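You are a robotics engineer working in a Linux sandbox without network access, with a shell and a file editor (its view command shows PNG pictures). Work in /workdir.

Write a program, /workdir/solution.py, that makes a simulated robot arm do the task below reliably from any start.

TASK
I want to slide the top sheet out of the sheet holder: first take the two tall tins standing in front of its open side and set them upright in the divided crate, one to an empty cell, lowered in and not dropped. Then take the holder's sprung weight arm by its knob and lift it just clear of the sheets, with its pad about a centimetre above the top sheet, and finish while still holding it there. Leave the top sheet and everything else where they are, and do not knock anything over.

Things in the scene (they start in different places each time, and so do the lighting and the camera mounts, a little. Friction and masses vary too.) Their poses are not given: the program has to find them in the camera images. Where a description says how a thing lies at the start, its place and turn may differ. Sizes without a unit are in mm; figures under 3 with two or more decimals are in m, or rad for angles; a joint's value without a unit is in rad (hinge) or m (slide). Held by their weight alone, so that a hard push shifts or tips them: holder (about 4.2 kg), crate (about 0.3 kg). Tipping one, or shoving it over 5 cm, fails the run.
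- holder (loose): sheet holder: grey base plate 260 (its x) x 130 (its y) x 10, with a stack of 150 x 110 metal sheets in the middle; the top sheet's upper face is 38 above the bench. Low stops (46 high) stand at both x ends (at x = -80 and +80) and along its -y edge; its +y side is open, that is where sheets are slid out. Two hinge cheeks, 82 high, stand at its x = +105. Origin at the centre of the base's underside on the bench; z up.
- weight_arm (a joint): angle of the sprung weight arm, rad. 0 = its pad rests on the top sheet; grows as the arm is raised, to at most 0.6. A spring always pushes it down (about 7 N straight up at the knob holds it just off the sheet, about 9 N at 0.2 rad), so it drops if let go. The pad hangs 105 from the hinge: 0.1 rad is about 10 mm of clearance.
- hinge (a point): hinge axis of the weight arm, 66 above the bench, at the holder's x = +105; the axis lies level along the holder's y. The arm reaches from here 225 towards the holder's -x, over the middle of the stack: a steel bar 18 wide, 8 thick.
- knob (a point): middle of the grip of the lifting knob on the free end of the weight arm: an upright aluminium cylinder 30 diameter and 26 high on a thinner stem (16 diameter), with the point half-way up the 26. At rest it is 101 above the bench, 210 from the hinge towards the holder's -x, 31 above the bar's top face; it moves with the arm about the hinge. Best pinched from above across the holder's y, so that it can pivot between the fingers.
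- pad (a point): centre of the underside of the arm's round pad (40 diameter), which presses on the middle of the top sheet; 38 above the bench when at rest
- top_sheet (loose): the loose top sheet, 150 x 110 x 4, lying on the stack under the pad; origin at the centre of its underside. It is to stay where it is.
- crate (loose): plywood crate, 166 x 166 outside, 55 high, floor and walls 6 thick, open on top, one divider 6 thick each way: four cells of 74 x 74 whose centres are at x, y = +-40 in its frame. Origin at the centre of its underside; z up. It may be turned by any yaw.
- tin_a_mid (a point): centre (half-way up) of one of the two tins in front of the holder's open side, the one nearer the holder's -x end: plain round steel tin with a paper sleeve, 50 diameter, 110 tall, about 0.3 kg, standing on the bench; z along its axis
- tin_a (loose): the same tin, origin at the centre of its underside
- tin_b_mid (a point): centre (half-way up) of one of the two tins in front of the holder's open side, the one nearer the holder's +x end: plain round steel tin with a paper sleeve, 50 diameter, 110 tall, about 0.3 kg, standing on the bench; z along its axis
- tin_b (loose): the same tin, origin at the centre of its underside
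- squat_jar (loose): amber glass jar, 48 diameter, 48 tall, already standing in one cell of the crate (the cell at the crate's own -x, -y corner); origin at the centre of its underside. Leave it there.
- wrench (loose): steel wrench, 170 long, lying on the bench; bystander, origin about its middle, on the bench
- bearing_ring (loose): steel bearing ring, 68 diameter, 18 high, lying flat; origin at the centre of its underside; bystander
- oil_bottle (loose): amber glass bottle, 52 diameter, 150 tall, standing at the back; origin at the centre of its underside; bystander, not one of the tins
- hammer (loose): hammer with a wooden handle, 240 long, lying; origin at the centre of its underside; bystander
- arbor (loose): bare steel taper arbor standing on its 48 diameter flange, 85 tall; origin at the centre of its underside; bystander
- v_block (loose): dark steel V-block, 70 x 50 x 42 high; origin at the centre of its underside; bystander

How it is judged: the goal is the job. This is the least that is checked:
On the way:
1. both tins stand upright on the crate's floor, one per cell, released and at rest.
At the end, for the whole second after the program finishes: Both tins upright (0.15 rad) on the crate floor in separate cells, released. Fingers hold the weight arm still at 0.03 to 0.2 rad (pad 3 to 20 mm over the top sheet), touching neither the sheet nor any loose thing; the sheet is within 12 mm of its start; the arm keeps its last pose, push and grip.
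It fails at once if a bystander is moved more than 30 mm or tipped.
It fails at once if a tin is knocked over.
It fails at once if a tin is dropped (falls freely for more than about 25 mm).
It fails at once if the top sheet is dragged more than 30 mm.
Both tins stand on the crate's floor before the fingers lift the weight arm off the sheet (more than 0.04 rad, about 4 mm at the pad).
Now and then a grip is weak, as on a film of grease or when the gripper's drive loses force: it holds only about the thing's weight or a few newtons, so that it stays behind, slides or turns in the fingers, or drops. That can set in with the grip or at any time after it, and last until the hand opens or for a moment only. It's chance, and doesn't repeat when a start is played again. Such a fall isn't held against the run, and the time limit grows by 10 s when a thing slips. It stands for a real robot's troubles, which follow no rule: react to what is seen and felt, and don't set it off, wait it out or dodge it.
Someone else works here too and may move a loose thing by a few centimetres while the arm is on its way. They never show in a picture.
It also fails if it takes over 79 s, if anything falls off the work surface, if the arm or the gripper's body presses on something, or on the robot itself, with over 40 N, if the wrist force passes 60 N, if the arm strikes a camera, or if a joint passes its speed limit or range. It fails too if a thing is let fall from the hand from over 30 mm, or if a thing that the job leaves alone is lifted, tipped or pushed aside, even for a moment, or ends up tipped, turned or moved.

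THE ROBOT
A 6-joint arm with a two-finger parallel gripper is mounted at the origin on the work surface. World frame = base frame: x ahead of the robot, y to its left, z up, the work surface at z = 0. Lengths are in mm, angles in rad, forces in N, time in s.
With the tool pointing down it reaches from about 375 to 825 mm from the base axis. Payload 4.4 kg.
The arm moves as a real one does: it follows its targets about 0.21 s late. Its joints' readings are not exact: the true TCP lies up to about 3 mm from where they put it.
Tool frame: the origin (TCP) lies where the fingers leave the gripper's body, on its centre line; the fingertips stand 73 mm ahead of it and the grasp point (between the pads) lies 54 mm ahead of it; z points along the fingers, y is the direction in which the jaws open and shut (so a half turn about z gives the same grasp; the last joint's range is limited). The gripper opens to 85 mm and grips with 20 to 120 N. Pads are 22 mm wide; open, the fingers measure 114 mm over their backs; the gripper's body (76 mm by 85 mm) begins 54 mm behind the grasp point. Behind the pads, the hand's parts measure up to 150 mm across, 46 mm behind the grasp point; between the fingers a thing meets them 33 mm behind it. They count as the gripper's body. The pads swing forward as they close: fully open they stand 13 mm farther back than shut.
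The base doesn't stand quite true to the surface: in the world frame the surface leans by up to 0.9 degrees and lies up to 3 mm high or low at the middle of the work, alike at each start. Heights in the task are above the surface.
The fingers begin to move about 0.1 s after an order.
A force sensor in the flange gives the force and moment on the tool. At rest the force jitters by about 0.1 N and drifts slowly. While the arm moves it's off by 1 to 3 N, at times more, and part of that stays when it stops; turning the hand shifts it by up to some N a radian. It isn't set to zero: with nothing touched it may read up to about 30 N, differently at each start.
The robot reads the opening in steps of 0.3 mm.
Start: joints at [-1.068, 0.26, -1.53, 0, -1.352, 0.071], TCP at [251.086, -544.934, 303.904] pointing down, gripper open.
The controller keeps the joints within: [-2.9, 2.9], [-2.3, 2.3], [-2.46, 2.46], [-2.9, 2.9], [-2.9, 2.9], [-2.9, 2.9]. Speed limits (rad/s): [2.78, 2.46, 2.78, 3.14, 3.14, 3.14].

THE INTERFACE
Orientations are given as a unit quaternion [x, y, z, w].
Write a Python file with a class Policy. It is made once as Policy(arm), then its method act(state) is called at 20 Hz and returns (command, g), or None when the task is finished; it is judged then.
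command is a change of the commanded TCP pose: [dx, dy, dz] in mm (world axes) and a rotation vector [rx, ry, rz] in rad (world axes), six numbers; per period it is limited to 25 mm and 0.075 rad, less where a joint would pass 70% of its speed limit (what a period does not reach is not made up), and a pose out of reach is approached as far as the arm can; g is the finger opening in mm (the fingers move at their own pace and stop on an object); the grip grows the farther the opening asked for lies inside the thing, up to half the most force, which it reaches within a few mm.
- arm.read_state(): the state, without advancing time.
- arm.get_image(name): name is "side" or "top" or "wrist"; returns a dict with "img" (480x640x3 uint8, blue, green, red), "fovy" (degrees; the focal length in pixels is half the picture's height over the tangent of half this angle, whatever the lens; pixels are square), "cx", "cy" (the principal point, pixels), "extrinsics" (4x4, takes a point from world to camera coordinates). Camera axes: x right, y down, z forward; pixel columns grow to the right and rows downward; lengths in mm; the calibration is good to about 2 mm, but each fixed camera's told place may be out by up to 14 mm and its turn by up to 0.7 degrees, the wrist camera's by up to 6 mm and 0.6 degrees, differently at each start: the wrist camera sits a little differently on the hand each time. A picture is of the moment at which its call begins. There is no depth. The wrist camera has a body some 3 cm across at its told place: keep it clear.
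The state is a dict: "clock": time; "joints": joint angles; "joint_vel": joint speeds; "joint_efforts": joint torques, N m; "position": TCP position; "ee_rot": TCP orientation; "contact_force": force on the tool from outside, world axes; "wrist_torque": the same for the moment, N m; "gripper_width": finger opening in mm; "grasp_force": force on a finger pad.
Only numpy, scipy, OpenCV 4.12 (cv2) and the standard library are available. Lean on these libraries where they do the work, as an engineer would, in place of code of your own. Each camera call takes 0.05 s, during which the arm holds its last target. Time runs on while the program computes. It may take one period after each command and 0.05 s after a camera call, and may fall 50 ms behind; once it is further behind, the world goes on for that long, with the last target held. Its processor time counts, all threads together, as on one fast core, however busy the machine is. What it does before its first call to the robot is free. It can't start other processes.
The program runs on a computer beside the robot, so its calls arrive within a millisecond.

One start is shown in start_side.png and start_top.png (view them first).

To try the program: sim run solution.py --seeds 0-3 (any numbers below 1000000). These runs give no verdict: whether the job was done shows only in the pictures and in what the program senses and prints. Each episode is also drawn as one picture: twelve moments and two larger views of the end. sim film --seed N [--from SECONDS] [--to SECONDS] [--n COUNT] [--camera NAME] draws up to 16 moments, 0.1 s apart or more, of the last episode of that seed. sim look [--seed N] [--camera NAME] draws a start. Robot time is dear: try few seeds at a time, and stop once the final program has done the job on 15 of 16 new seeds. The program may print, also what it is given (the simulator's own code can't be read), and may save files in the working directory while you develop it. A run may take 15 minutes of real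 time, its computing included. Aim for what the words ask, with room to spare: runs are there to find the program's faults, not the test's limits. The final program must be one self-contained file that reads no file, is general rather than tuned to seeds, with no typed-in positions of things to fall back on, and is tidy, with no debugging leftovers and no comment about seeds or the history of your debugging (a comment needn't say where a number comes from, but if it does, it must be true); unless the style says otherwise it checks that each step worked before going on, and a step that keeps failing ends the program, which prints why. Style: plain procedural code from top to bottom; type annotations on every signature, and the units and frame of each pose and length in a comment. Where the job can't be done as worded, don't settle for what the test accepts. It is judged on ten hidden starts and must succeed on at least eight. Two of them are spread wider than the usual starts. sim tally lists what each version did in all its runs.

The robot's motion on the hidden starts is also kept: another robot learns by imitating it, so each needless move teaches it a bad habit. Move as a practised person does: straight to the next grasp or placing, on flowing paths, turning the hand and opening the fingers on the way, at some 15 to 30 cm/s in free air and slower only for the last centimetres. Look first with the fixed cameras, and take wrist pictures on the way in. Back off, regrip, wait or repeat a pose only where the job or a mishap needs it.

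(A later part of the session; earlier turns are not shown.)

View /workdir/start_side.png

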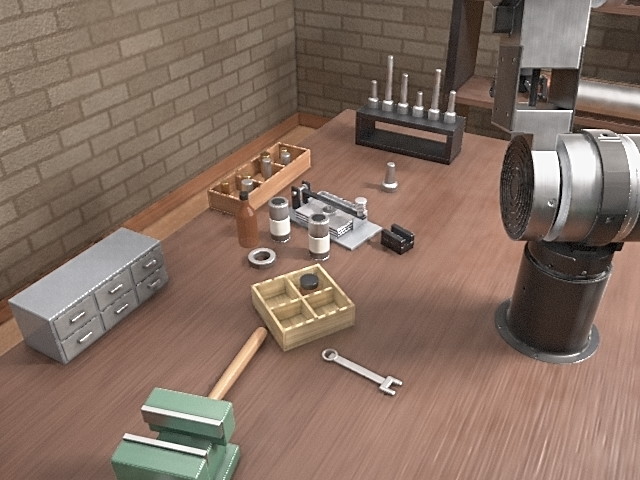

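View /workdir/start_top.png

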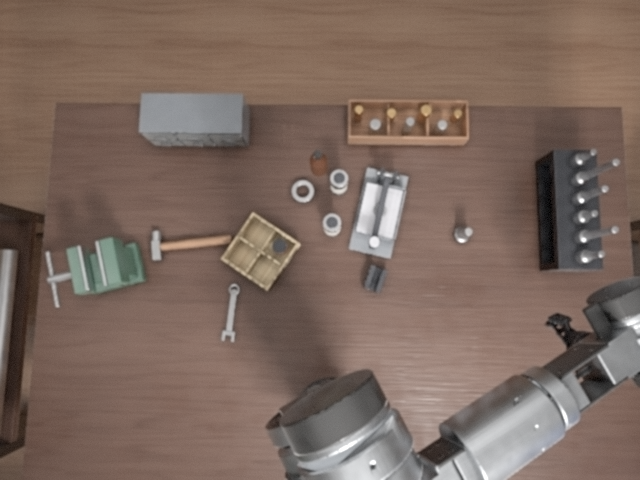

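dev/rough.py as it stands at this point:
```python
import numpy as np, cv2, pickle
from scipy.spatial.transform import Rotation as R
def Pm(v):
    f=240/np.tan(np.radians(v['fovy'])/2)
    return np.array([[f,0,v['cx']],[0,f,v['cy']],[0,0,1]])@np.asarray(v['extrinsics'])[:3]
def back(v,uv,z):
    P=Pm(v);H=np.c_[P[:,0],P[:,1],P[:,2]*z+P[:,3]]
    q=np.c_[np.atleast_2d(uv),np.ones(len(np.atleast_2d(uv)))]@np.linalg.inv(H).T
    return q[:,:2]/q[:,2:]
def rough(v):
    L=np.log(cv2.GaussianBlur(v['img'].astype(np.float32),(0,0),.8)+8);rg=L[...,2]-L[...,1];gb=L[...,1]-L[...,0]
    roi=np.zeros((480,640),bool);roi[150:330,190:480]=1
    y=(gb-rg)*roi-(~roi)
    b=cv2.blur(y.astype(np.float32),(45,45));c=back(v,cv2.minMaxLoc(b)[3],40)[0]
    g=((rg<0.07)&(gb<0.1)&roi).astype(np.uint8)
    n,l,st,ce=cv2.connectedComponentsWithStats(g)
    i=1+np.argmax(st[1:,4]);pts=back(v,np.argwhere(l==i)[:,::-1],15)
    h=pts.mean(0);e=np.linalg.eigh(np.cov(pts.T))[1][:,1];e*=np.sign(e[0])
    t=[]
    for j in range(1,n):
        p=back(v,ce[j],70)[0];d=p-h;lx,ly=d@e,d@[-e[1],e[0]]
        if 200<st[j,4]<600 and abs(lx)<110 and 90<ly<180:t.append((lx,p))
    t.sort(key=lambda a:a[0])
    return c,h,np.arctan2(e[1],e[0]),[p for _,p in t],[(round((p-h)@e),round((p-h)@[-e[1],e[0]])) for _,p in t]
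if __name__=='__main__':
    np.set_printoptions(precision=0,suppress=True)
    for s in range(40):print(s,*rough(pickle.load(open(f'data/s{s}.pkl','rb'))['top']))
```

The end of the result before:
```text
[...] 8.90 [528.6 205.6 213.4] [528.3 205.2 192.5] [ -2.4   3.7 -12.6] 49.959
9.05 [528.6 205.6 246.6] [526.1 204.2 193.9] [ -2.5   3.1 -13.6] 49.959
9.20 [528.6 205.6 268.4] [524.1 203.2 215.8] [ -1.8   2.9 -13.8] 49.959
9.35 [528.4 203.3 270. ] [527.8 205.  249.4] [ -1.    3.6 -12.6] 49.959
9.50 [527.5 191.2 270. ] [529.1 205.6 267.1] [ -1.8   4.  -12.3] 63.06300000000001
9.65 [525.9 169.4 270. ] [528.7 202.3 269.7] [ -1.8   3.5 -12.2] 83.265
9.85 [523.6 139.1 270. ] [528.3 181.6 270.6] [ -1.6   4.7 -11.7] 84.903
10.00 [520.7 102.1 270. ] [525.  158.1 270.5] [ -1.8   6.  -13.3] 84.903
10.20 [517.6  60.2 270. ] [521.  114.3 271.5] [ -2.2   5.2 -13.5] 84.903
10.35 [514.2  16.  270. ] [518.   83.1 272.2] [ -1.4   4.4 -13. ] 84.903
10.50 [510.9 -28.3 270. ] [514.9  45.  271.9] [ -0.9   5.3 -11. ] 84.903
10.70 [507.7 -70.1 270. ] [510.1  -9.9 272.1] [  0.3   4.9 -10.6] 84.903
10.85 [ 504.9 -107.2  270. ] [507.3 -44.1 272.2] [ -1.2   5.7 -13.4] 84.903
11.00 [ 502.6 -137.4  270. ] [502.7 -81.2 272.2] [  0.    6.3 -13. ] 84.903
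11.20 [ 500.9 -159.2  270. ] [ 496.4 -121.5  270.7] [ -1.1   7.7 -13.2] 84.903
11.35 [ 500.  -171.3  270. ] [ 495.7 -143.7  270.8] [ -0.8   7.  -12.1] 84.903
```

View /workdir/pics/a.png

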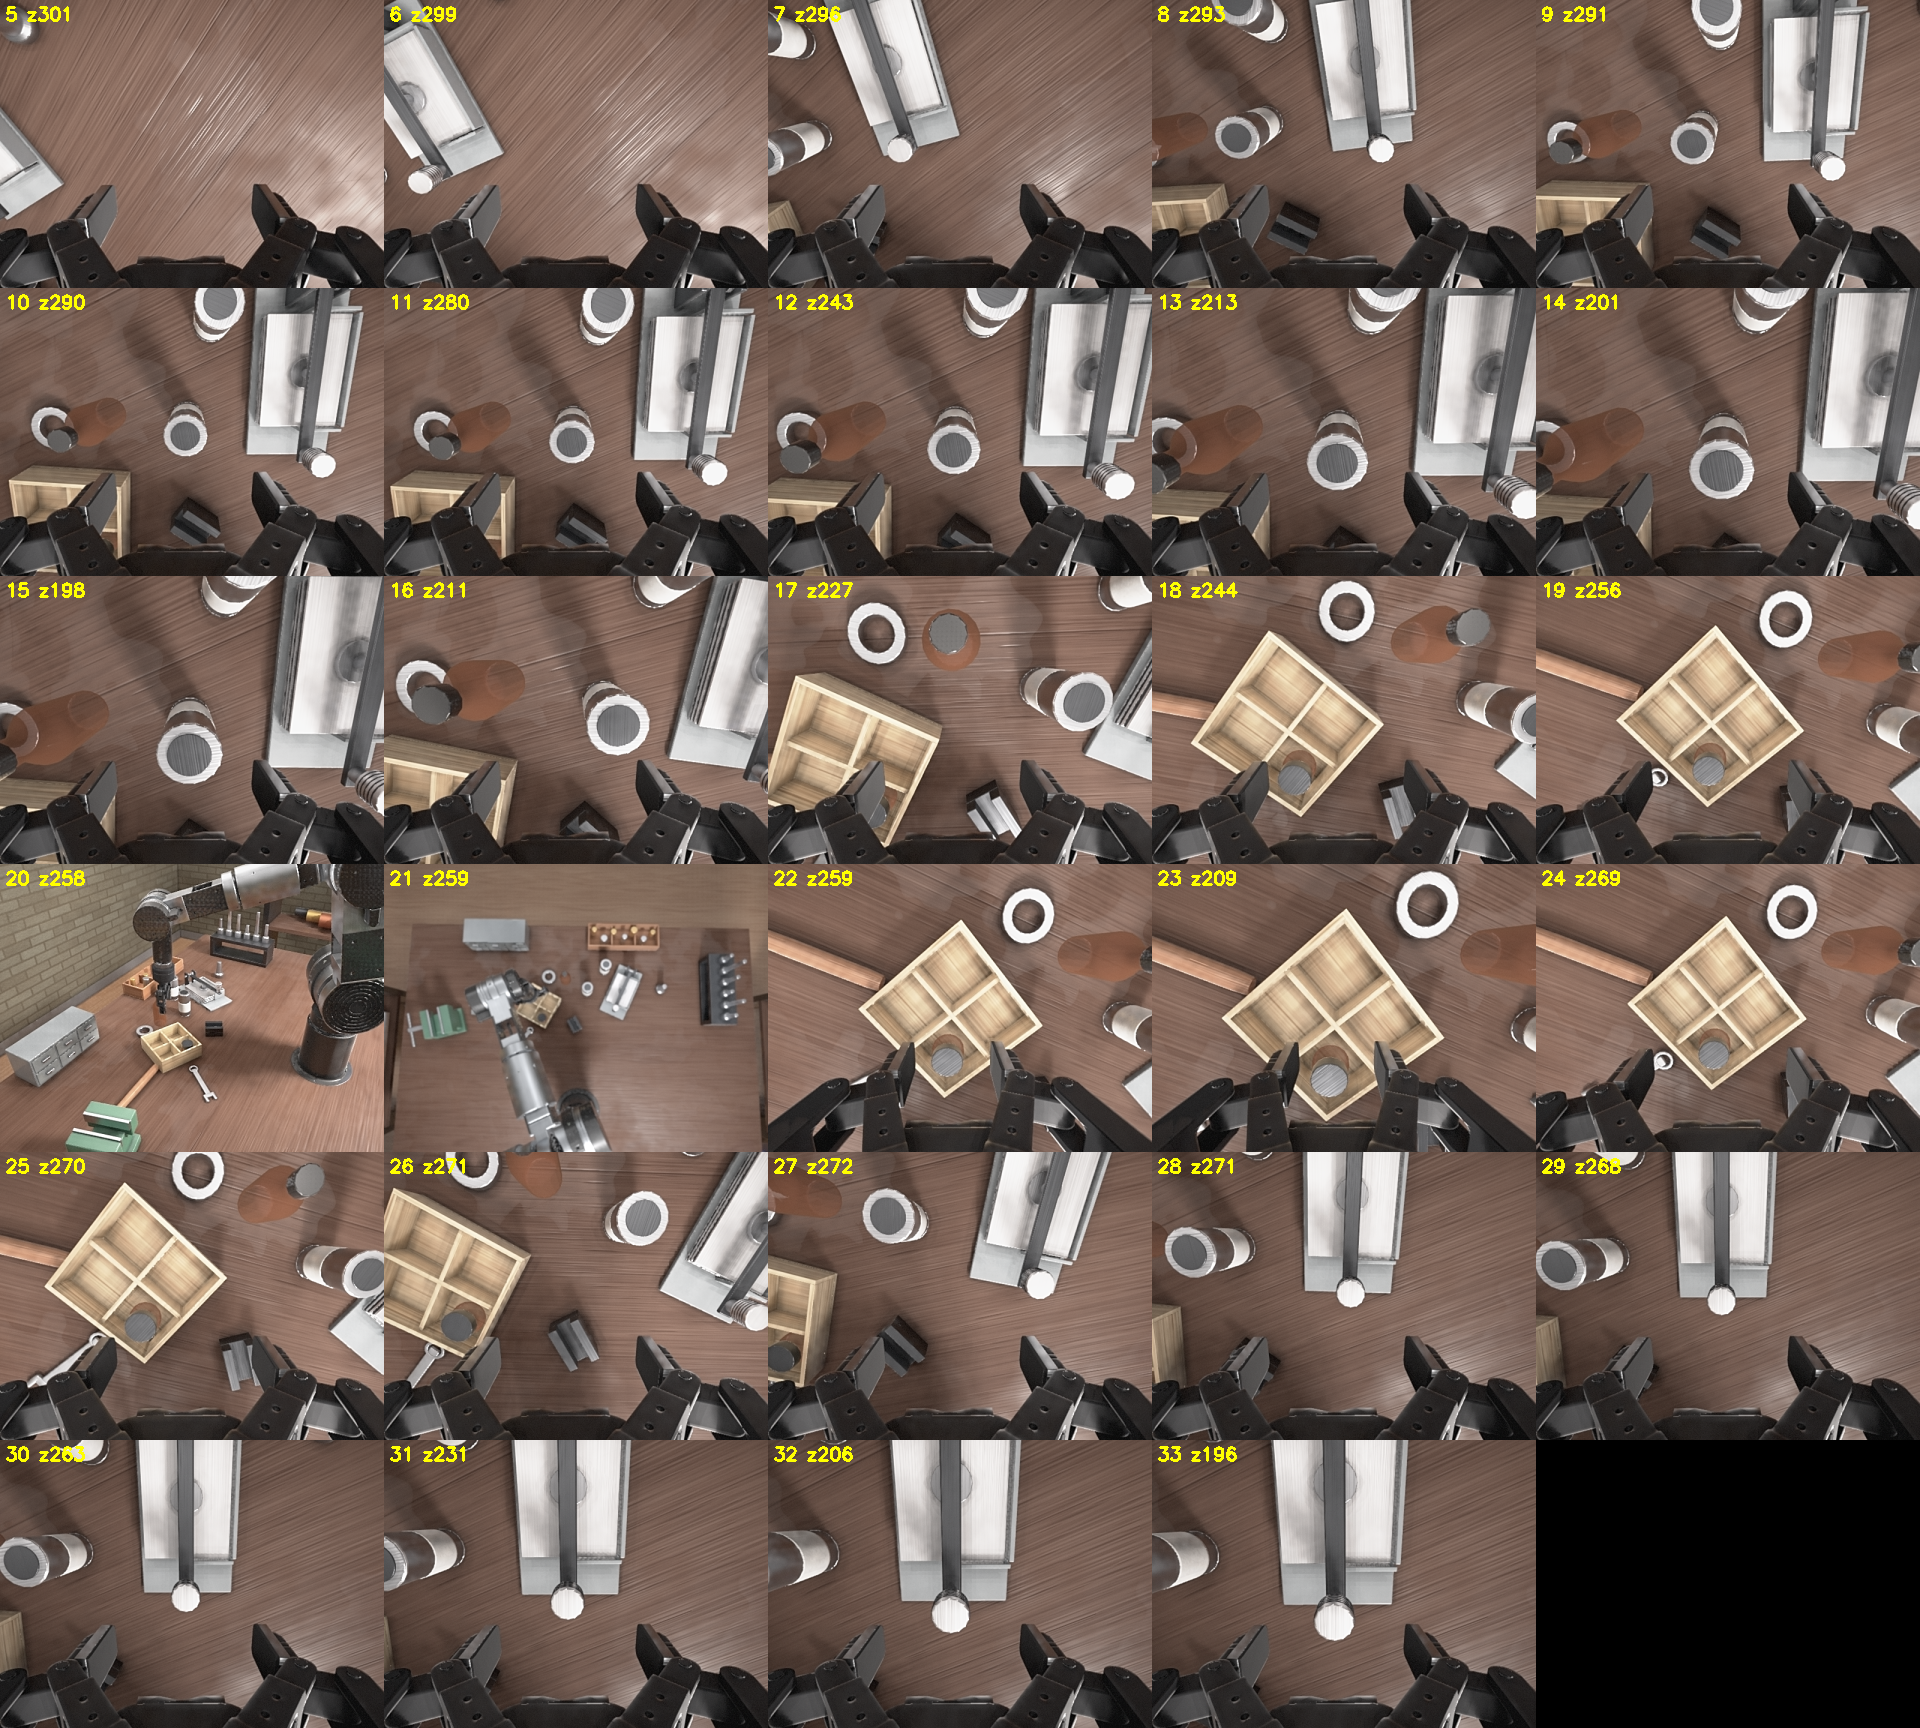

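```bash
cd /workdir; python3 - <<'E'
import pickle,cv2,numpy as np
rows=[]
for s in range(3):
    log,pics=pickle.load(open(f'data/f{s}.pkl','rb'))
    rows.append(np.hstack([pics[i]['img'] for i in (14,23,33)]))
cv2.imwrite('pics/a.png',np.vstack(rows))
ims=[]
for s in range(12):
    im=pickle.load(open(f'data/s{s}.pkl','rb'))['wrist']['img'][280:480]
    ims.append((255*(im/255.)**.6).astype(np.uint8))
cv2.imwrite('pics/b.png',np.vstack([np.hstack(ims[i:i+3]) for i in range(0,12,3)]))
E
```

View /workdir/pics/a.png

View /workdir/pics/b.png

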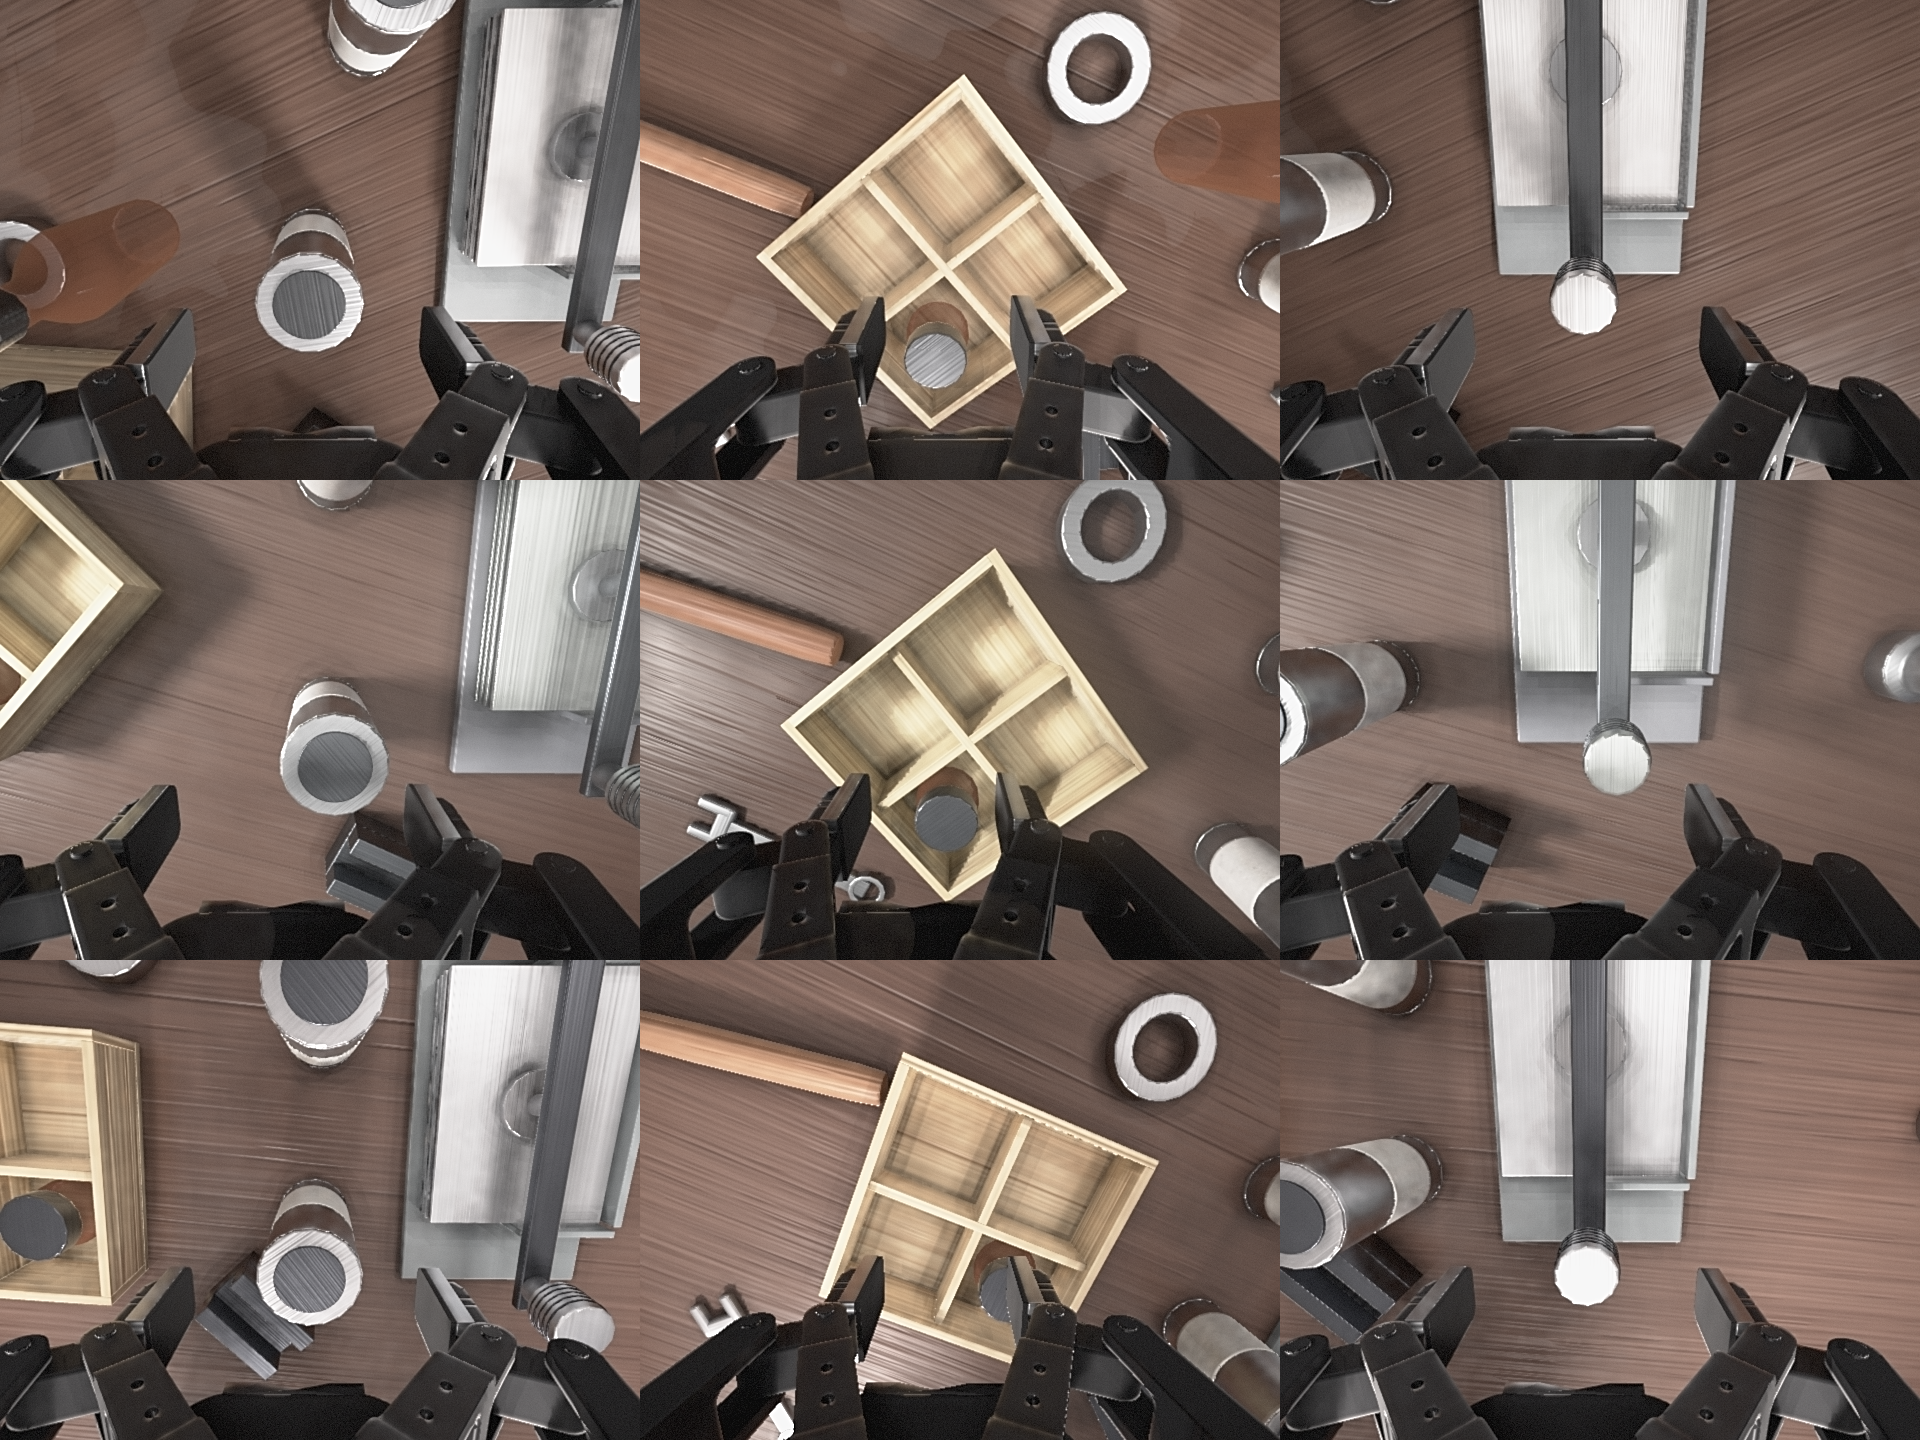

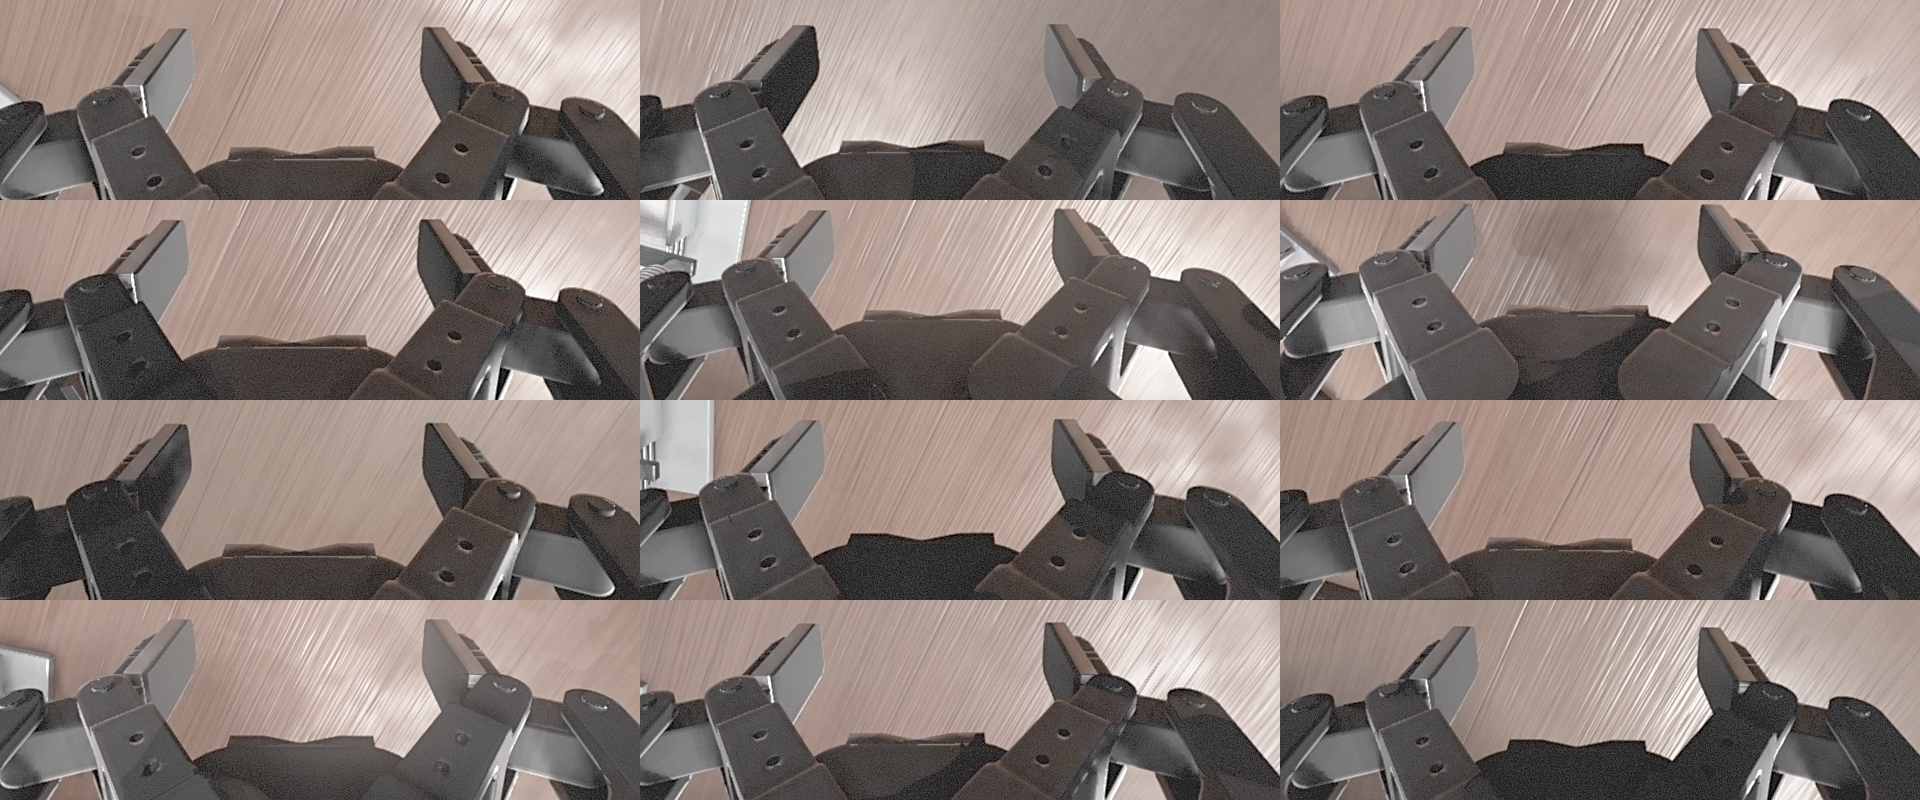

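```bash
cd /workdir; cat > dev/vis.py <<'E'
from __future__ import annotations
from dataclasses import dataclass
import cv2
import numpy as np
from scipy.optimize import least_squares
from scipy.spatial.transform import Rotation
cv2.setNumThreads(1)
Array = np.ndarray
#BEGIN
# ---------------------------------------------------------------- pictures

# Colour maps, as weights on log(blue, green, red), scaled so that a clear edge is a step of 1.
BRIGHT, GREY, YELLOW, DARK = range(4)
MAP_WEIGHTS = np.array([[0, 5, 0], [0, 14, -14], [-9, 18, -9], [0, 0, -5]], np.float32)
LOG_TABLE = np.log(np.arange(256, dtype=np.float32) + 8)


@dataclass
class View:
    """One picture, ready for measuring."""
    maps: Array  # 480 x 640 x 4 colour maps; NaN where the hand hides the scene
    matrix: Array  # 3 x 4, from world mm to pixels
    eye: Array  # the camera's place, world mm


def make_view(shot: dict, shift: Array) -> View:
    """Prepare a camera's picture; shift (mm, world axes) is its true place less its told one."""
    focal = shot["img"].shape[0] / 2 / np.tan(np.radians(shot["fovy"]) / 2)  # pixels
    lens = np.array([[focal, 0, shot["cx"]], [0, focal, shot["cy"]], [0, 0, 1]])
    told = np.asarray(shot["extrinsics"])
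    turn = told[:3, :3]
    eye = shift - turn.T @ told[:3, 3]
    logs = cv2.LUT(cv2.GaussianBlur(shot["img"], (3, 3), 0.7), LOG_TABLE)
    maps = (logs.reshape(-1, 3) @ MAP_WEIGHTS.T).reshape(*logs.shape[:2], 4)
    return View(maps, lens @ np.c_[turn, -turn @ eye], eye)


def project(view: View, points: Array) -> Array:
    """Pixels of points (... x 3, world mm)."""
    rays = points @ view.matrix[:, :3].T + view.matrix[:, 3]
    return rays[..., :2] / np.maximum(rays[..., 2:], 1.0)


def read_maps(view: View, pixels: Array) -> Array:
    """The four colour maps at pixels (rows x columns x 2); NaN outside the picture."""
    return cv2.remap(view.maps, pixels.astype(np.float32), None, cv2.INTER_LINEAR,
                     borderMode=cv2.BORDER_CONSTANT, borderValue=(np.nan,) * 4)


# ---------------------------------------------------------------- outlines
# An outline has one row per edge point, in mm in the thing's own frame:
#   x, y, top z, foot z, normal x, normal y, colour map, sign.
# The map times the sign is higher inside the edge than outside. An upright wall is bounded in the
# picture by its foot where it faces the camera, and by its top where it faces away.
# A pose is [x, y, z, yaw]: the thing's origin in world mm and its turn about z in rad.


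def circle(x: float, radius: float, top: float, foot: float, colour: int, sign: int,
           count: int) -> Array:
    """Outline of an upright cylinder at (x, 0); mm in the thing's frame."""
    angles = np.arange(count) * 2 * np.pi / count
    return np.array([[x + radius * c, radius * s, top, foot, c, s, colour, sign]
                     for c, s in zip(np.cos(angles), np.sin(angles))])


def walls(axis: int, half_width: float, span: Array, top: float, foot: float, colour: int,
          sign: int) -> Array:
    """Outline of two walls at +-half_width on an axis, at span along the other; mm, own frame."""
    rows = np.array([[side * half_width, along, top, foot, side, 0, colour, sign]
                     for side in (-1, 1) for along in span])
    return rows if axis == 0 else rows[:, [1, 0, 2, 3, 5, 4, 6, 7]]


TIN = np.vstack([circle(0, 17.5, 110, 110, BRIGHT, -1, 32), circle(0, 25, 110, 110, BRIGHT, 1, 20)])
KNOB = circle(-105, 15, 114, 114, BRIGHT, 1, 32)
HOLDER = np.vstack([walls(0, 130, np.linspace(-55, 55, 8), 10, 0, GREY, 1),
                    walls(1, 65, np.linspace(-120, 120, 14), 10, 0, GREY, 1),
                    walls(1, 9, np.linspace(-65, 65, 10), 70, 62, BRIGHT, -1), KNOB[::2]])
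CRATE = np.vstack([walls(axis, 83, np.linspace(-74, 74, 18), 55, 0, YELLOW, 1) for axis in (0, 1)])
BOTTLE = np.vstack([circle(0, 26, 100, 0, GREY, -1, 24), circle(0, 13, 150, 140, GREY, 1, 12)])


def flat_turn(yaw: float) -> Array:
    """3 x 3 rotation by yaw (rad) about z."""
    c, s = np.cos(yaw), np.sin(yaw)
    return np.array([[c, -s, 0], [s, c, 0], [0, 0, 1]])


def to_world(pose: Array, points: Array) -> Array:
    """World mm of points given in mm in the frame of a thing at pose."""
    return np.asarray(points) @ flat_turn(pose[3]).T + pose[:3]


def seen_edges(view: View, outline: Array, pose: Array) -> tuple[Array, Array]:
    """The outline's points (mm) and normals in the thing's frame, as this camera sees them."""
    eye = (view.eye - pose[:3]) @ flat_turn(pose[3])
    facing = np.sum((eye[:2] - outline[:, :2]) * outline[:, 4:6], axis=1) > 0
    points = np.c_[outline[:, :2], np.where(facing, outline[:, 3], outline[:, 2])]
    return points, np.c_[outline[:, 4:6], np.zeros(len(outline))]


def read_edges(view: View, outline: Array, pixels: Array) -> Array:
    """Each outline point's own signed colour map at its row of pixels."""
    values = read_maps(view, pixels)
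    return values[np.arange(len(outline)), :, outline[:, 6].astype(int)] * outline[:, 7:]


def match(view: View, outline: Array, pose: Array, offsets: Array, gap: float) -> Array:
    """Edge contrast (-1 to 1), taken gap mm to each side, at pose + each offset (world mm)."""
    points, normals = seen_edges(view, outline, pose)
    steps = (offsets @ view.matrix[:, :3].T).astype(np.float32)
    sides = []
    for side in (-gap, gap):
        rays = to_world(pose, points + side * normals) @ view.matrix[:, :3].T + view.matrix[:, 3]
        u, v, w = (rays[:, i, None].astype(np.float32) + steps[:, i] for i in range(3))
        sides.append(read_edges(view, outline, np.dstack([u / w, v / w])))
    return np.nansum(np.clip(sides[0] - sides[1], -1, 1), axis=0) / len(outline)


def disc_grid(radius: float, step: float) -> Array:
    """Level offsets (n x 3, mm) that fill a disc."""
    line = np.arange(-(radius // step), radius // step + 1) * step
    x, y = np.meshgrid(line, line)
    return np.c_[x.ravel(), y.ravel(), np.zeros(x.size)][np.hypot(x, y).ravel() <= radius]


def search(view: View, outline: Array, guess: Array, radius: float, step: float,
           turns: Array) -> tuple[Array, float]:
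    """Best pose within radius (mm) and the given turns (rad) of the guess, and its contrast."""
    offsets = disc_grid(radius, step)
    scores = np.array([match(view, outline, guess + [0, 0, 0, turn], offsets, step)
                       for turn in turns])
    turn, place = np.unravel_index(np.argmax(scores), scores.shape)
    return guess + np.r_[offsets[place], turns[turn]], float(scores[turn, place])


def nearest_edges(view: View, outline: Array, pixels: Array, across: Array,
                  reach: float) -> tuple[Array, Array]:
    """Strongest edge within reach (pixels) along each unit direction: its pixel and its step."""
    along = np.arange(-reach - 1.5, reach + 1.6, 0.5)
    profile = read_edges(view, outline, pixels[:, None] + along[:, None] * across[:, None])
    steps = profile[:, :-6] - profile[:, 6:]
    hidden = np.isnan(steps).any(axis=1)
    steps = np.nan_to_num(steps)
    strongest = steps.max(axis=1)
    near = np.abs(along[3:-3] - along[3:-3][steps.argmax(axis=1), None]) <= 2
    weights = np.maximum(steps - 0.6 * strongest[:, None], 0) * near + 1e-9
    found = weights @ along[3:-3] / weights.sum(axis=1)
    return pixels + found[:, None] * across, np.where(hidden, np.nan, strongest)


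def refine(view: View, outline: Array, guess: Array, slack: Array) -> tuple[Array, float, float]:
    """Fit a pose to the edges near the guess, which is trusted to slack (mm, mm, mm, rad).

    Returns the pose, the share of the outline in sight, and the share of that which fits.
    """
    pose = guess
    for reach in (6.0, 2.5):  # pixels
        points, normals = seen_edges(view, outline, pose)
        pixels = project(view, to_world(pose, points))
        tangent = project(view, to_world(pose, points + np.cross([0, 0, 1], normals))) - pixels
        across = np.c_[-tangent[:, 1], tangent[:, 0]] / np.linalg.norm(tangent, axis=1)[:, None]
        edges, steps = nearest_edges(view, outline, pixels, across, reach)
        clear = steps > 0.4

        def misfit(change: Array) -> Array:
            """Distances from the edges in pixels, then the change of pose in units of slack."""
            moved = project(view, to_world(guess + change * slack, points))
            return np.r_[np.sum((moved - edges) * across, axis=1)[clear], change]

        fit = least_squares(misfit, (pose - guess) / slack, loss="soft_l1", f_scale=0.5,
                            max_nfev=8, x_scale="jac")
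        pose = guess + fit.x * slack
    in_sight = np.isfinite(steps).sum()
    return pose, in_sight / len(outline), np.sum(np.abs(fit.fun[:-4]) < 1.2) / max(in_sight, 1)
#END
E
cat > dev/t1.py <<'E'
import sys;sys.path.insert(0,'dev')
from vis import *
import pickle,time
from rough import rough
np.set_printoptions(precision=2,suppress=True,linewidth=200)
for s in range(3):
    log,pics=pickle.load(open(f'data/f{s}.pkl','rb'))
    c,h,yaw,t,_=rough(pics[0]);print('seed',s,c,h,yaw,t)
    for nm,o,g,idx,turns,sl in (('tin',TIN,np.r_[t[0],0,0],range(8,18),[0],[20,20,20,1e-3]),('crate',CRATE,np.r_[c,0,0],(17,18,19,22,23,24,25,26),np.arange(0,1.57,.1),[20,20,20,.2]),('holder',HOLDER,np.r_[h,0,yaw],(7,8,9,10,27,28,29,30,31,32,33),[-.1,-.05,0,.05,.1],[20,20,20,.2])):
        for i in idx:
            t0=time.process_time();v=make_view(pics[i],np.zeros(3));t1=time.process_time()
            p,sc=search(v,o,g,50,3 if nm=='tin' else 5,np.array(turns));t2=time.process_time()
            p2,a,b=refine(v,o,p,np.array(sl));t3=time.process_time()
            ex=refine(v,KNOB,p2,np.array([20,20,20,1e-3])) if nm=='holder' else ''
            print(nm,i,p,'%.2f'%sc,p2,'%.2f %.2f'%(a,b),np.diff([t0,t1,t2,t3])*1e3,ex)
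E
OMP_NUM_THREADS=1 python3 dev/t1.py
```

```text
seed 0 [528.61 205.6 ] [ 595.96 -215.86] -0.41367043823697697 [array([602.64, -38.99]), array([ 715.  , -128.67])]
tin 8 [596.64 -38.99   0.     0.  ] 1.00 [595.68 -36.43  -1.44   0.  ] 1.00 0.81 [2.36 1.72 6.49] 
tin 9 [596.64 -38.99   0.     0.  ] 1.00 [594.78 -37.02  -2.45   0.  ] 1.00 0.85 [2.33 1.53 4.37] 
tin 10 [593.64 -38.99   0.     0.  ] 1.00 [594.52 -37.41  -2.59  -0.  ] 1.00 0.96 [1.99 1.55 4.96] 
tin 11 [593.64 -38.99   0.     0.  ] 1.00 [594.53 -37.51  -2.27   0.  ] 1.00 0.96 [2.39 1.74 4.83] 
tin 12 [593.64 -38.99   0.     0.  ] 1.00 [594.52 -37.73  -1.9   -0.  ] 1.00 0.96 [1.67 1.7  4.28] 
tin 13 [593.64 -38.99   0.     0.  ] 1.00 [594.19 -37.8   -2.05   0.  ] 1.00 0.92 [1.64 1.69 4.41] 
tin 14 [593.64 -38.99   0.     0.  ] 1.00 [594.03 -37.82  -2.13   0.  ] 1.00 0.90 [1.63 1.68 4.12] 
tin 15 [593.64 -38.99   0.     0.  ] 1.00 [594.03 -37.96  -2.16   0.  ] 1.00 0.96 [1.64 1.78 4.37] 
tin 16 [593.64 -38.99   0.     0.  ] 1.00 [594.03 -39.08  -2.89   0.  ] 1.00 0.98 [1.64 1.83 4.3 ] 
tin 17 [593.64 -38.99   0.     0.  ] 0.99 [594.83 -40.33  -2.12   0.  ] 1.00 0.69 [1.62 1.65 4.13] 
crate 17 [508.61 200.6    0.     1.1 ] 0.72 [512.33 199.69   4.74   1.09] 0.90 0.77 [ 1.69 11.73  5.11] 
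crate 18 [508.61 200.6    0.     1.1 ] 0.94 [512.02 200.38   4.78   1.09] 1.00 0.93 [ 2.08 11.5   5.05] 
crate 19 [513.61 200.6    0.     1.1 ] 0.98 [512.89 200.68   5.88   1.09] 1.00 0.99 [ 1.68 11.06  5.  ] 
crate 22 [513.61 200.6    0.     1.1 ] 0.90 [512.85 200.88   5.76   1.09] 1.00 0.88 [ 1.87 10.9   4.56] 
crate 23 [508.61 200.6    0.     1.1 ] 0.88 [512.75 200.58   4.36   1.09] 1.00 0.85 [ 1.66 11.1   5.4 ] 
crate 24 [513.61 200.6    0.     1.1 ] 0.98 [512.84 200.9    6.     1.09] 1.00 0.99 [ 1.66 10.82  4.49] 
crate 25 [513.61 200.6    0.     1.1 ] 0.94 [511.61 200.36   4.86   1.09] 1.00 0.96 [ 1.9  12.14  4.94] 
crate 26 [508.61 200.6    0.     1.1 ] 0.66 [512.01 199.07   6.32   1.08] 0.72 0.88 [ 1.65 10.58  4.86] 
holder 7 [ 590.96 -210.86    0.     -0.41] 0.82 [ 594.22 -213.93    2.3    -0.41] 0.85 0.60 [1.62 3.91 4.93] (array([ 593.79, -211.27,   -5.65,   -0.41]), np.float64(1.0), np.float64(0.90625))
holder 8 [ 590.96 -215.86    0.     -0.41] 0.68 [ 593.71 -213.67    0.22   -0.41] 0.81 0.71 [1.69 4.06 5.05] (array([ 592.58, -213.88,   -4.06,   -0.41]), np.float64(1.0), np.float64(0.84375))
holder 9 [ 590.96 -210.86    0.     -0.41] 0.68 [ 591.39 -213.95   -3.82   -0.4 ] 0.86 0.55 [1.6  4.08 4.92] (array([ 591.6 , -214.19,   -3.93,   -0.4 ]), np.float64(1.0), np.float64(0.78125))
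holder 10 [ 590.96 -210.86    0.     -0.41] 0.68 [ 590.49 -214.62   -4.3    -0.4 ] 0.88 0.61 [1.7  3.98 4.72] (array([ 589.88, -215.27,   -5.57,   -0.4 ]), np.float64(1.0), np.float64(0.875))
holder 27 [ 590.96 -210.86    0.     -0.36] 0.60 [ 593.31 -214.86   -1.21   -0.4 ] 0.71 0.54 [1.96 4.19 5.48] (array([ 593.16, -215.29,   -2.86,   -0.4 ]), np.float64(1.0), np.float64(0.65625))
holder 28 [ 590.96 -215.86    0.     -0.41] 0.70 [ 594.17 -214.58    0.41   -0.41] 0.74 0.66 [1.93 4.23 5.09] (array([ 593.36, -214.62,   -3.53,   -0.41]), np.float64(1.0), np.float64(0.90625))
holder 29 [ 590.96 -215.86    0.     -0.46] 0.71 [ 594.88 -215.26    3.04   -0.41] 0.75 0.65 [2.29 4.12 5.25] (array([ 593.22, -214.43,   -3.66,   -0.41]), np.float64(1.0), np.float64(0.90625))
holder 30 [ 590.96 -215.86    0.     -0.41] 0.76 [ 594.1  -214.49    0.25   -0.41] 0.78 0.63 [1.66 3.92 5.01] (array([ 593.21, -214.18,   -3.59,   -0.41]), np.float64(1.0), np.float64(0.875))
holder 31 [ 590.96 -215.86    0.     -0.41] 0.71 [ 593.92 -214.64   -0.09   -0.41] 0.72 0.66 [1.6  4.08 5.09] (array([ 593.39, -214.47,   -2.69,   -0.41]), np.float64(1.0), np.float64(0.84375))
holder 32 [ 590.96 -215.86    0.     -0.41] 0.67 [ 594.02 -214.86   -0.21   -0.41] 0.70 0.64 [1.66 4.13 5.36] (array([ 594.11, -215.  ,   -1.04,   -0.41]), np.float64(1.0), np.float64(0.78125))
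holder 33 [ 590.96 -215.86    0.     -0.41] 0.63 [ 593.84 -214.86   -0.53   -0.41] 0.70 0.57 [1.93 4.94 5.44] (array([ 594.35, -215.19,   -0.35,   -0.41]), np.float64(1.0), np.float64(0.6875))
seed 1 [527.39 224.29] [ 622.65 -150.07] 0.29207967809940083 [array([501.01, -22.95]), array([652.26,  20.27])]
tin 8 [507.01 -37.95   0.     0.  ] 1.00 [507.85 -35.29  -2.48  -0.  ] 1.00 1.00 [2.95 1.54 5.01] 
tin 9 [507.01 -34.95   0.     0.  ] 1.00 [506.6  -36.64  -1.91  -0.  ] 1.00 0.90 [1.63 1.53 4.36] 
tin 10 [504.01 -37.95   0.     0.  ] 0.99 [506.17 -36.95  -1.55   0.  ] 1.00 0.92 [1.6  1.51 4.47] 
tin 11 [504.01 -37.95   0.     0.  ] 1.00 [506.31 -36.94  -0.86  -0.  ] 1.00 0.85 [1.72 1.52 4.32] 
tin 12 [507.01 -37.95   0.     0.  ] 1.00 [506.58 -36.91  -0.25  -0.  ] 1.00 0.77 [1.65 1.41 3.91] 
tin 13 [507.01 -37.95   0.     0.  ] 1.00 [506.23 -36.77  -1.16   0.  ] 1.00 0.79 [1.62 1.47 4.39] 
tin 14 [507.01 -37.95   0.     0.  ] 1.00 [506.33 -36.71  -0.74  -0.  ] 1.00 0.77 [1.63 1.45 5.2 ] 
tin 15 [507.01 -37.95   0.     0.  ] 1.00 [506.29 -36.73  -0.66  -0.  ] 1.00 0.79 [1.6  1.49 4.56] 
tin 16 [507.01 -34.95   0.     0.  ] 0.76 [506.05 -37.13  -0.66  -0.  ] 1.00 0.60 [1.68 1.44 4.41] 
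tin 17 [507.01 -37.95   0.     0.  ] 0.69 [506.87 -35.31   2.84  -0.  ] 1.00 0.65 [1.65 1.5  4.53] 
crate 17 [517.39 204.29   0.     1.1 ] 0.74 [518.74 206.89   0.65   1.06] 0.82 0.86 [ 1.76 11.93  5.16] 
crate 18 [522.39 204.29   0.     1.1 ] 0.93 [521.29 206.19   4.44   1.06] 1.00 0.97 [ 1.84 11.75  5.8 ] 
crate 19 [522.39 204.29   0.     1.1 ] 0.92 [521.33 207.3    5.45   1.06] 1.00 0.99 [ 1.69 11.1   5.98] 
crate 22 [522.39 209.29   0.     1.1 ] 0.87 [521.32 207.63   5.28   1.06] 1.00 0.92 [ 1.83 11.21  4.94] 
crate 23 [522.39 209.29   0.     1.1 ] 0.83 [521.01 207.61   3.72   1.06] 1.00 0.86 [ 1.81 11.68  5.56] 
crate 24 [522.39 204.29   0.     1.1 ] 0.92 [521.34 207.4    5.93   1.06] 1.00 0.97 [ 1.66 11.01  5.56] 
crate 25 [522.39 204.29   0.     1.1 ] 0.94 [521.58 205.88   5.28   1.06] 1.00 0.96 [ 1.63 11.19  5.01] 
crate 26 [517.39 204.29   0.     1.1 ] 0.64 [520.83 205.98   2.58   1.06] 0.71 0.69 [ 1.57 11.25  5.44] 
holder 7 [ 632.65 -160.07    0.      0.34] 0.44 [ 633.91 -163.4    -0.36    0.29] 0.45 0.69 [1.67 4.18 5.16] (array([ 638.4 , -160.4 ,  -16.74,    0.29]), np.float64(1.0), np.float64(0.84375))
holder 8 [ 627.65 -160.07    0.      0.34] 0.51 [ 631.49 -163.09    1.37    0.29] 0.55 0.61 [1.69 4.11 5.1 ] (array([ 634.55, -167.73,  -19.11,    0.29]), np.float64(1.0), np.float64(1.0))
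holder 9 [ 632.65 -160.07    0.      0.29] 0.58 [ 631.52 -164.71   -3.7     0.29] 0.74 0.51 [1.61 4.02 5.59] (array([ 631.26, -170.88,  -14.18,    0.29]), np.float64(1.0), np.float64(0.96875))
holder 10 [ 632.65 -160.07    0.      0.29] 0.68 [ 630.99 -166.08   -5.36    0.3 ] 0.85 0.50 [1.63 4.08 4.76] (array([ 629.99, -172.08,  -13.21,    0.3 ]), np.float64(1.0), np.float64(0.90625))
holder 27 [ 632.65 -165.07    0.      0.29] 0.67 [ 631.51 -164.16   -2.62    0.29] 0.85 0.57 [1.66 4.11 4.56] (array([ 629.03, -170.69,  -14.14,    0.29]), np.float64(1.0), np.float64(0.9375))
holder 28 [ 632.65 -165.07    0.      0.24] 0.64 [ 632.79 -163.35    0.      0.29] 0.75 0.60 [1.99 4.38 5.32] (array([ 630.33, -165.67,  -12.28,    0.29]), np.float64(1.0), np.float64(0.9375))
holder 29 [ 632.65 -165.07    0.      0.29] 0.67 [ 633.03 -163.77    1.4     0.28] 0.72 0.53 [1.61 4.05 5.94] (array([ 629.8 , -165.52,  -14.31,    0.28]), np.float64(1.0), np.float64(0.9375))
holder 30 [ 632.65 -165.07    0.      0.29] 0.69 [ 632.83 -163.6     0.35    0.28] 0.75 0.53 [1.64 4.06 5.33] (array([ 629.7 , -164.96,  -13.3 ,    0.28]), np.float64(1.0), np.float64(0.9375))
holder 31 [ 632.65 -170.07    0.      0.24] 0.60 [ 634.97 -166.33    2.26    0.25] 0.70 0.34 [1.67 4.34 5.56] (array([ 630.39, -168.84,  -12.93,    0.25]), np.float64(1.0), np.float64(0.84375))
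holder 32 [ 632.65 -170.07    0.      0.24] 0.58 [ 634.18 -167.4     3.61    0.24] 0.68 0.28 [1.58 4.31 5.04] (array([ 629.88, -169.72,  -12.81,    0.24]), np.float64(1.0), np.float64(0.9375))
holder 33 [ 632.65 -170.07    0.      0.24] 0.58 [ 634.86 -167.83    6.15    0.24] 0.68 0.24 [1.85 4.32 5.69] (array([ 630.04, -170.1 ,  -11.43,    0.24]), np.float64(1.0), np.float64(0.9375))
seed 2 [522.38 230.15] [ 594.9  -125.61] 0.08788298707568085 [array([509.3 ,  -0.01]), array([636.83,   5.01])]
tin 8 [494.3   -6.01   0.     0.  ] 1.00 [494.81  -1.98  -5.54   0.  ] 1.00 0.77 [1.84 1.72 5.69] 
tin 9 [494.3   -6.01   0.     0.  ] 1.00 [493.86  -3.77  -4.73   0.  ] 1.00 0.94 [1.89 1.83 4.86] 
tin 10 [494.3   -6.01   0.     0.  ] 1.00 [493.5   -4.77  -3.64  -0.  ] 1.00 0.96 [1.86 1.66 4.65] 
tin 11 [494.3   -6.01   0.     0.  ] 1.00 [493.31  -4.59  -4.23  -0.  ] 1.00 0.90 [1.86 1.65 4.47] 
tin 12 [494.3   -6.01   0.     0.  ] 1.00 [493.6   -4.42  -3.26  -0.  ] 1.00 0.96 [1.83 1.62 4.49] 
tin 13 [494.3   -6.01   0.     0.  ] 1.00 [493.34  -4.23  -3.08   0.  ] 1.00 0.92 [1.78 1.65 5.31] 
tin 14 [494.3   -6.01   0.     0.  ] 1.00 [493.21  -4.14  -2.72   0.  ] 1.00 1.00 [2.08 1.88 5.05] 
tin 15 [494.3   -6.01   0.     0.  ] 1.00 [493.26  -4.07  -2.64   0.  ] 1.00 0.94 [1.82 1.73 5.15] 
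tin 16 [497.3   -3.01   0.     0.  ] 0.77 [494.28  -4.14  -0.01   0.  ] 1.00 0.65 [1.75 1.82 5.28] 
tin 17 [536.3  -12.01   0.     0.  ] 0.44 [530.93 -22.65 -18.69  -0.  ] 1.00 0.27 [1.88 1.84 6.32] 
crate 17 [517.38 205.15   0.     0.  ] 0.96 [516.29 203.58   0.15   0.01] 1.00 0.94 [ 1.85 12.94  5.16] 
crate 18 [517.38 205.15   0.     0.  ] 0.99 [516.16 203.9    1.09   0.01] 1.00 0.97 [ 1.97 13.93  5.  ] 
crate 19 [512.38 205.15   0.     0.  ] 1.00 [516.09 204.01   1.8    0.02] 1.00 0.97 [ 1.92 12.48  5.51] 
crate 22 [517.38 205.15   0.     0.  ] 0.90 [516.11 204.03   1.54   0.01] 1.00 0.86 [ 1.84 12.03  4.63] 
crate 23 [517.38 205.15   0.     0.  ] 0.84 [515.67 204.1    0.29   0.01] 1.00 0.82 [ 2.05 14.3   4.8 ] 
crate 24 [512.38 205.15   0.     0.  ] 1.00 [516.11 203.64   2.09   0.01] 1.00 0.99 [ 1.83 12.38  5.64] 
crate 25 [517.38 200.15   0.     0.  ] 1.00 [516.33 202.24   1.78   0.01] 1.00 0.99 [ 1.68 11.66  5.02] 
crate 26 [517.38 200.15   0.     0.  ] 0.99 [517.01 200.59   0.89   0.01] 1.00 1.00 [ 2.14 12.23  4.6 ] 
holder 7 [ 584.9  -130.61    0.      0.09] 0.66 [ 585.14 -129.      4.17    0.09] 0.71 0.51 [1.77 4.89 5.92] (array([ 586.45, -125.07,   -6.93,    0.09]), np.float64(1.0), np.float64(0.875))
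holder 8 [ 584.9  -130.61    0.      0.09] 0.66 [ 585.41 -128.58   -0.85    0.08] 0.69 0.65 [1.93 4.46 4.97] (array([ 584.07, -128.83,  -10.04,    0.08]), np.float64(1.0), np.float64(0.90625))
holder 9 [ 584.9  -125.61    0.      0.09] 0.66 [ 583.76 -129.68   -4.03    0.09] 0.82 0.52 [1.86 4.26 5.42] (array([ 583.19, -130.62,   -6.63,    0.09]), np.float64(1.0), np.float64(0.9375))
holder 10 [ 584.9  -125.61    0.      0.09] 0.71 [ 581.86 -131.51   -6.34    0.09] 0.88 0.53 [1.82 5.24 5.35] (array([ 582.72, -130.77,   -5.09,    0.09]), np.float64(1.0), np.float64(0.9375))
holder 27 [ 584.9  -125.61    0.      0.09] 0.67 [ 583.52 -131.22   -4.3     0.09] 0.85 0.57 [1.92 4.5  5.54] (array([ 583.55, -131.53,   -5.13,    0.09]), np.float64(1.0), np.float64(0.90625))
holder 28 [ 584.9  -130.61    0.      0.04] 0.68 [ 585.44 -130.1    -2.92    0.08] 0.80 0.62 [1.8  4.16 5.95] (array([ 584.62, -129.96,   -6.09,    0.08]), np.float64(1.0), np.float64(1.0))
holder 29 [ 584.9  -130.61    0.      0.09] 0.77 [ 585.2  -129.59   -2.93    0.08] 0.80 0.64 [1.89 5.19 5.28] (array([ 584.22, -129.29,   -7.16,    0.08]), np.float64(1.0), np.float64(0.90625))
holder 30 [ 584.9  -130.61    0.      0.09] 0.77 [ 585.27 -129.45   -3.67    0.08] 0.80 0.66 [1.9  4.49 5.45] (array([ 584.82, -129.15,   -6.36,    0.08]), np.float64(1.0), np.float64(0.90625))
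holder 31 [ 584.9  -130.61    0.      0.09] 0.72 [ 584.93 -129.29   -4.17    0.08] 0.75 0.67 [1.89 4.95 5.54] (array([ 584.12, -128.96,   -7.08,    0.08]), np.float64(1.0), np.float64(0.84375))
holder 32 [ 584.9  -130.61    0.      0.09] 0.68 [ 584.46 -129.11   -4.63    0.08] 0.72 0.57 [1.7  4.92 5.87] (array([ 584.7 , -128.77,   -5.47,    0.08]), np.float64(1.0), np.float64(0.625))
holder 33 [ 584.9  -130.61    0.      0.09] 0.65 [ 583.86 -129.06   -4.73    0.08] 0.72 0.60 [2.05 5.89 5.41] (array([ 583.52, -128.7 ,   -6.77,    0.08]), np.float64(1.0), np.float64(0.71875))
```

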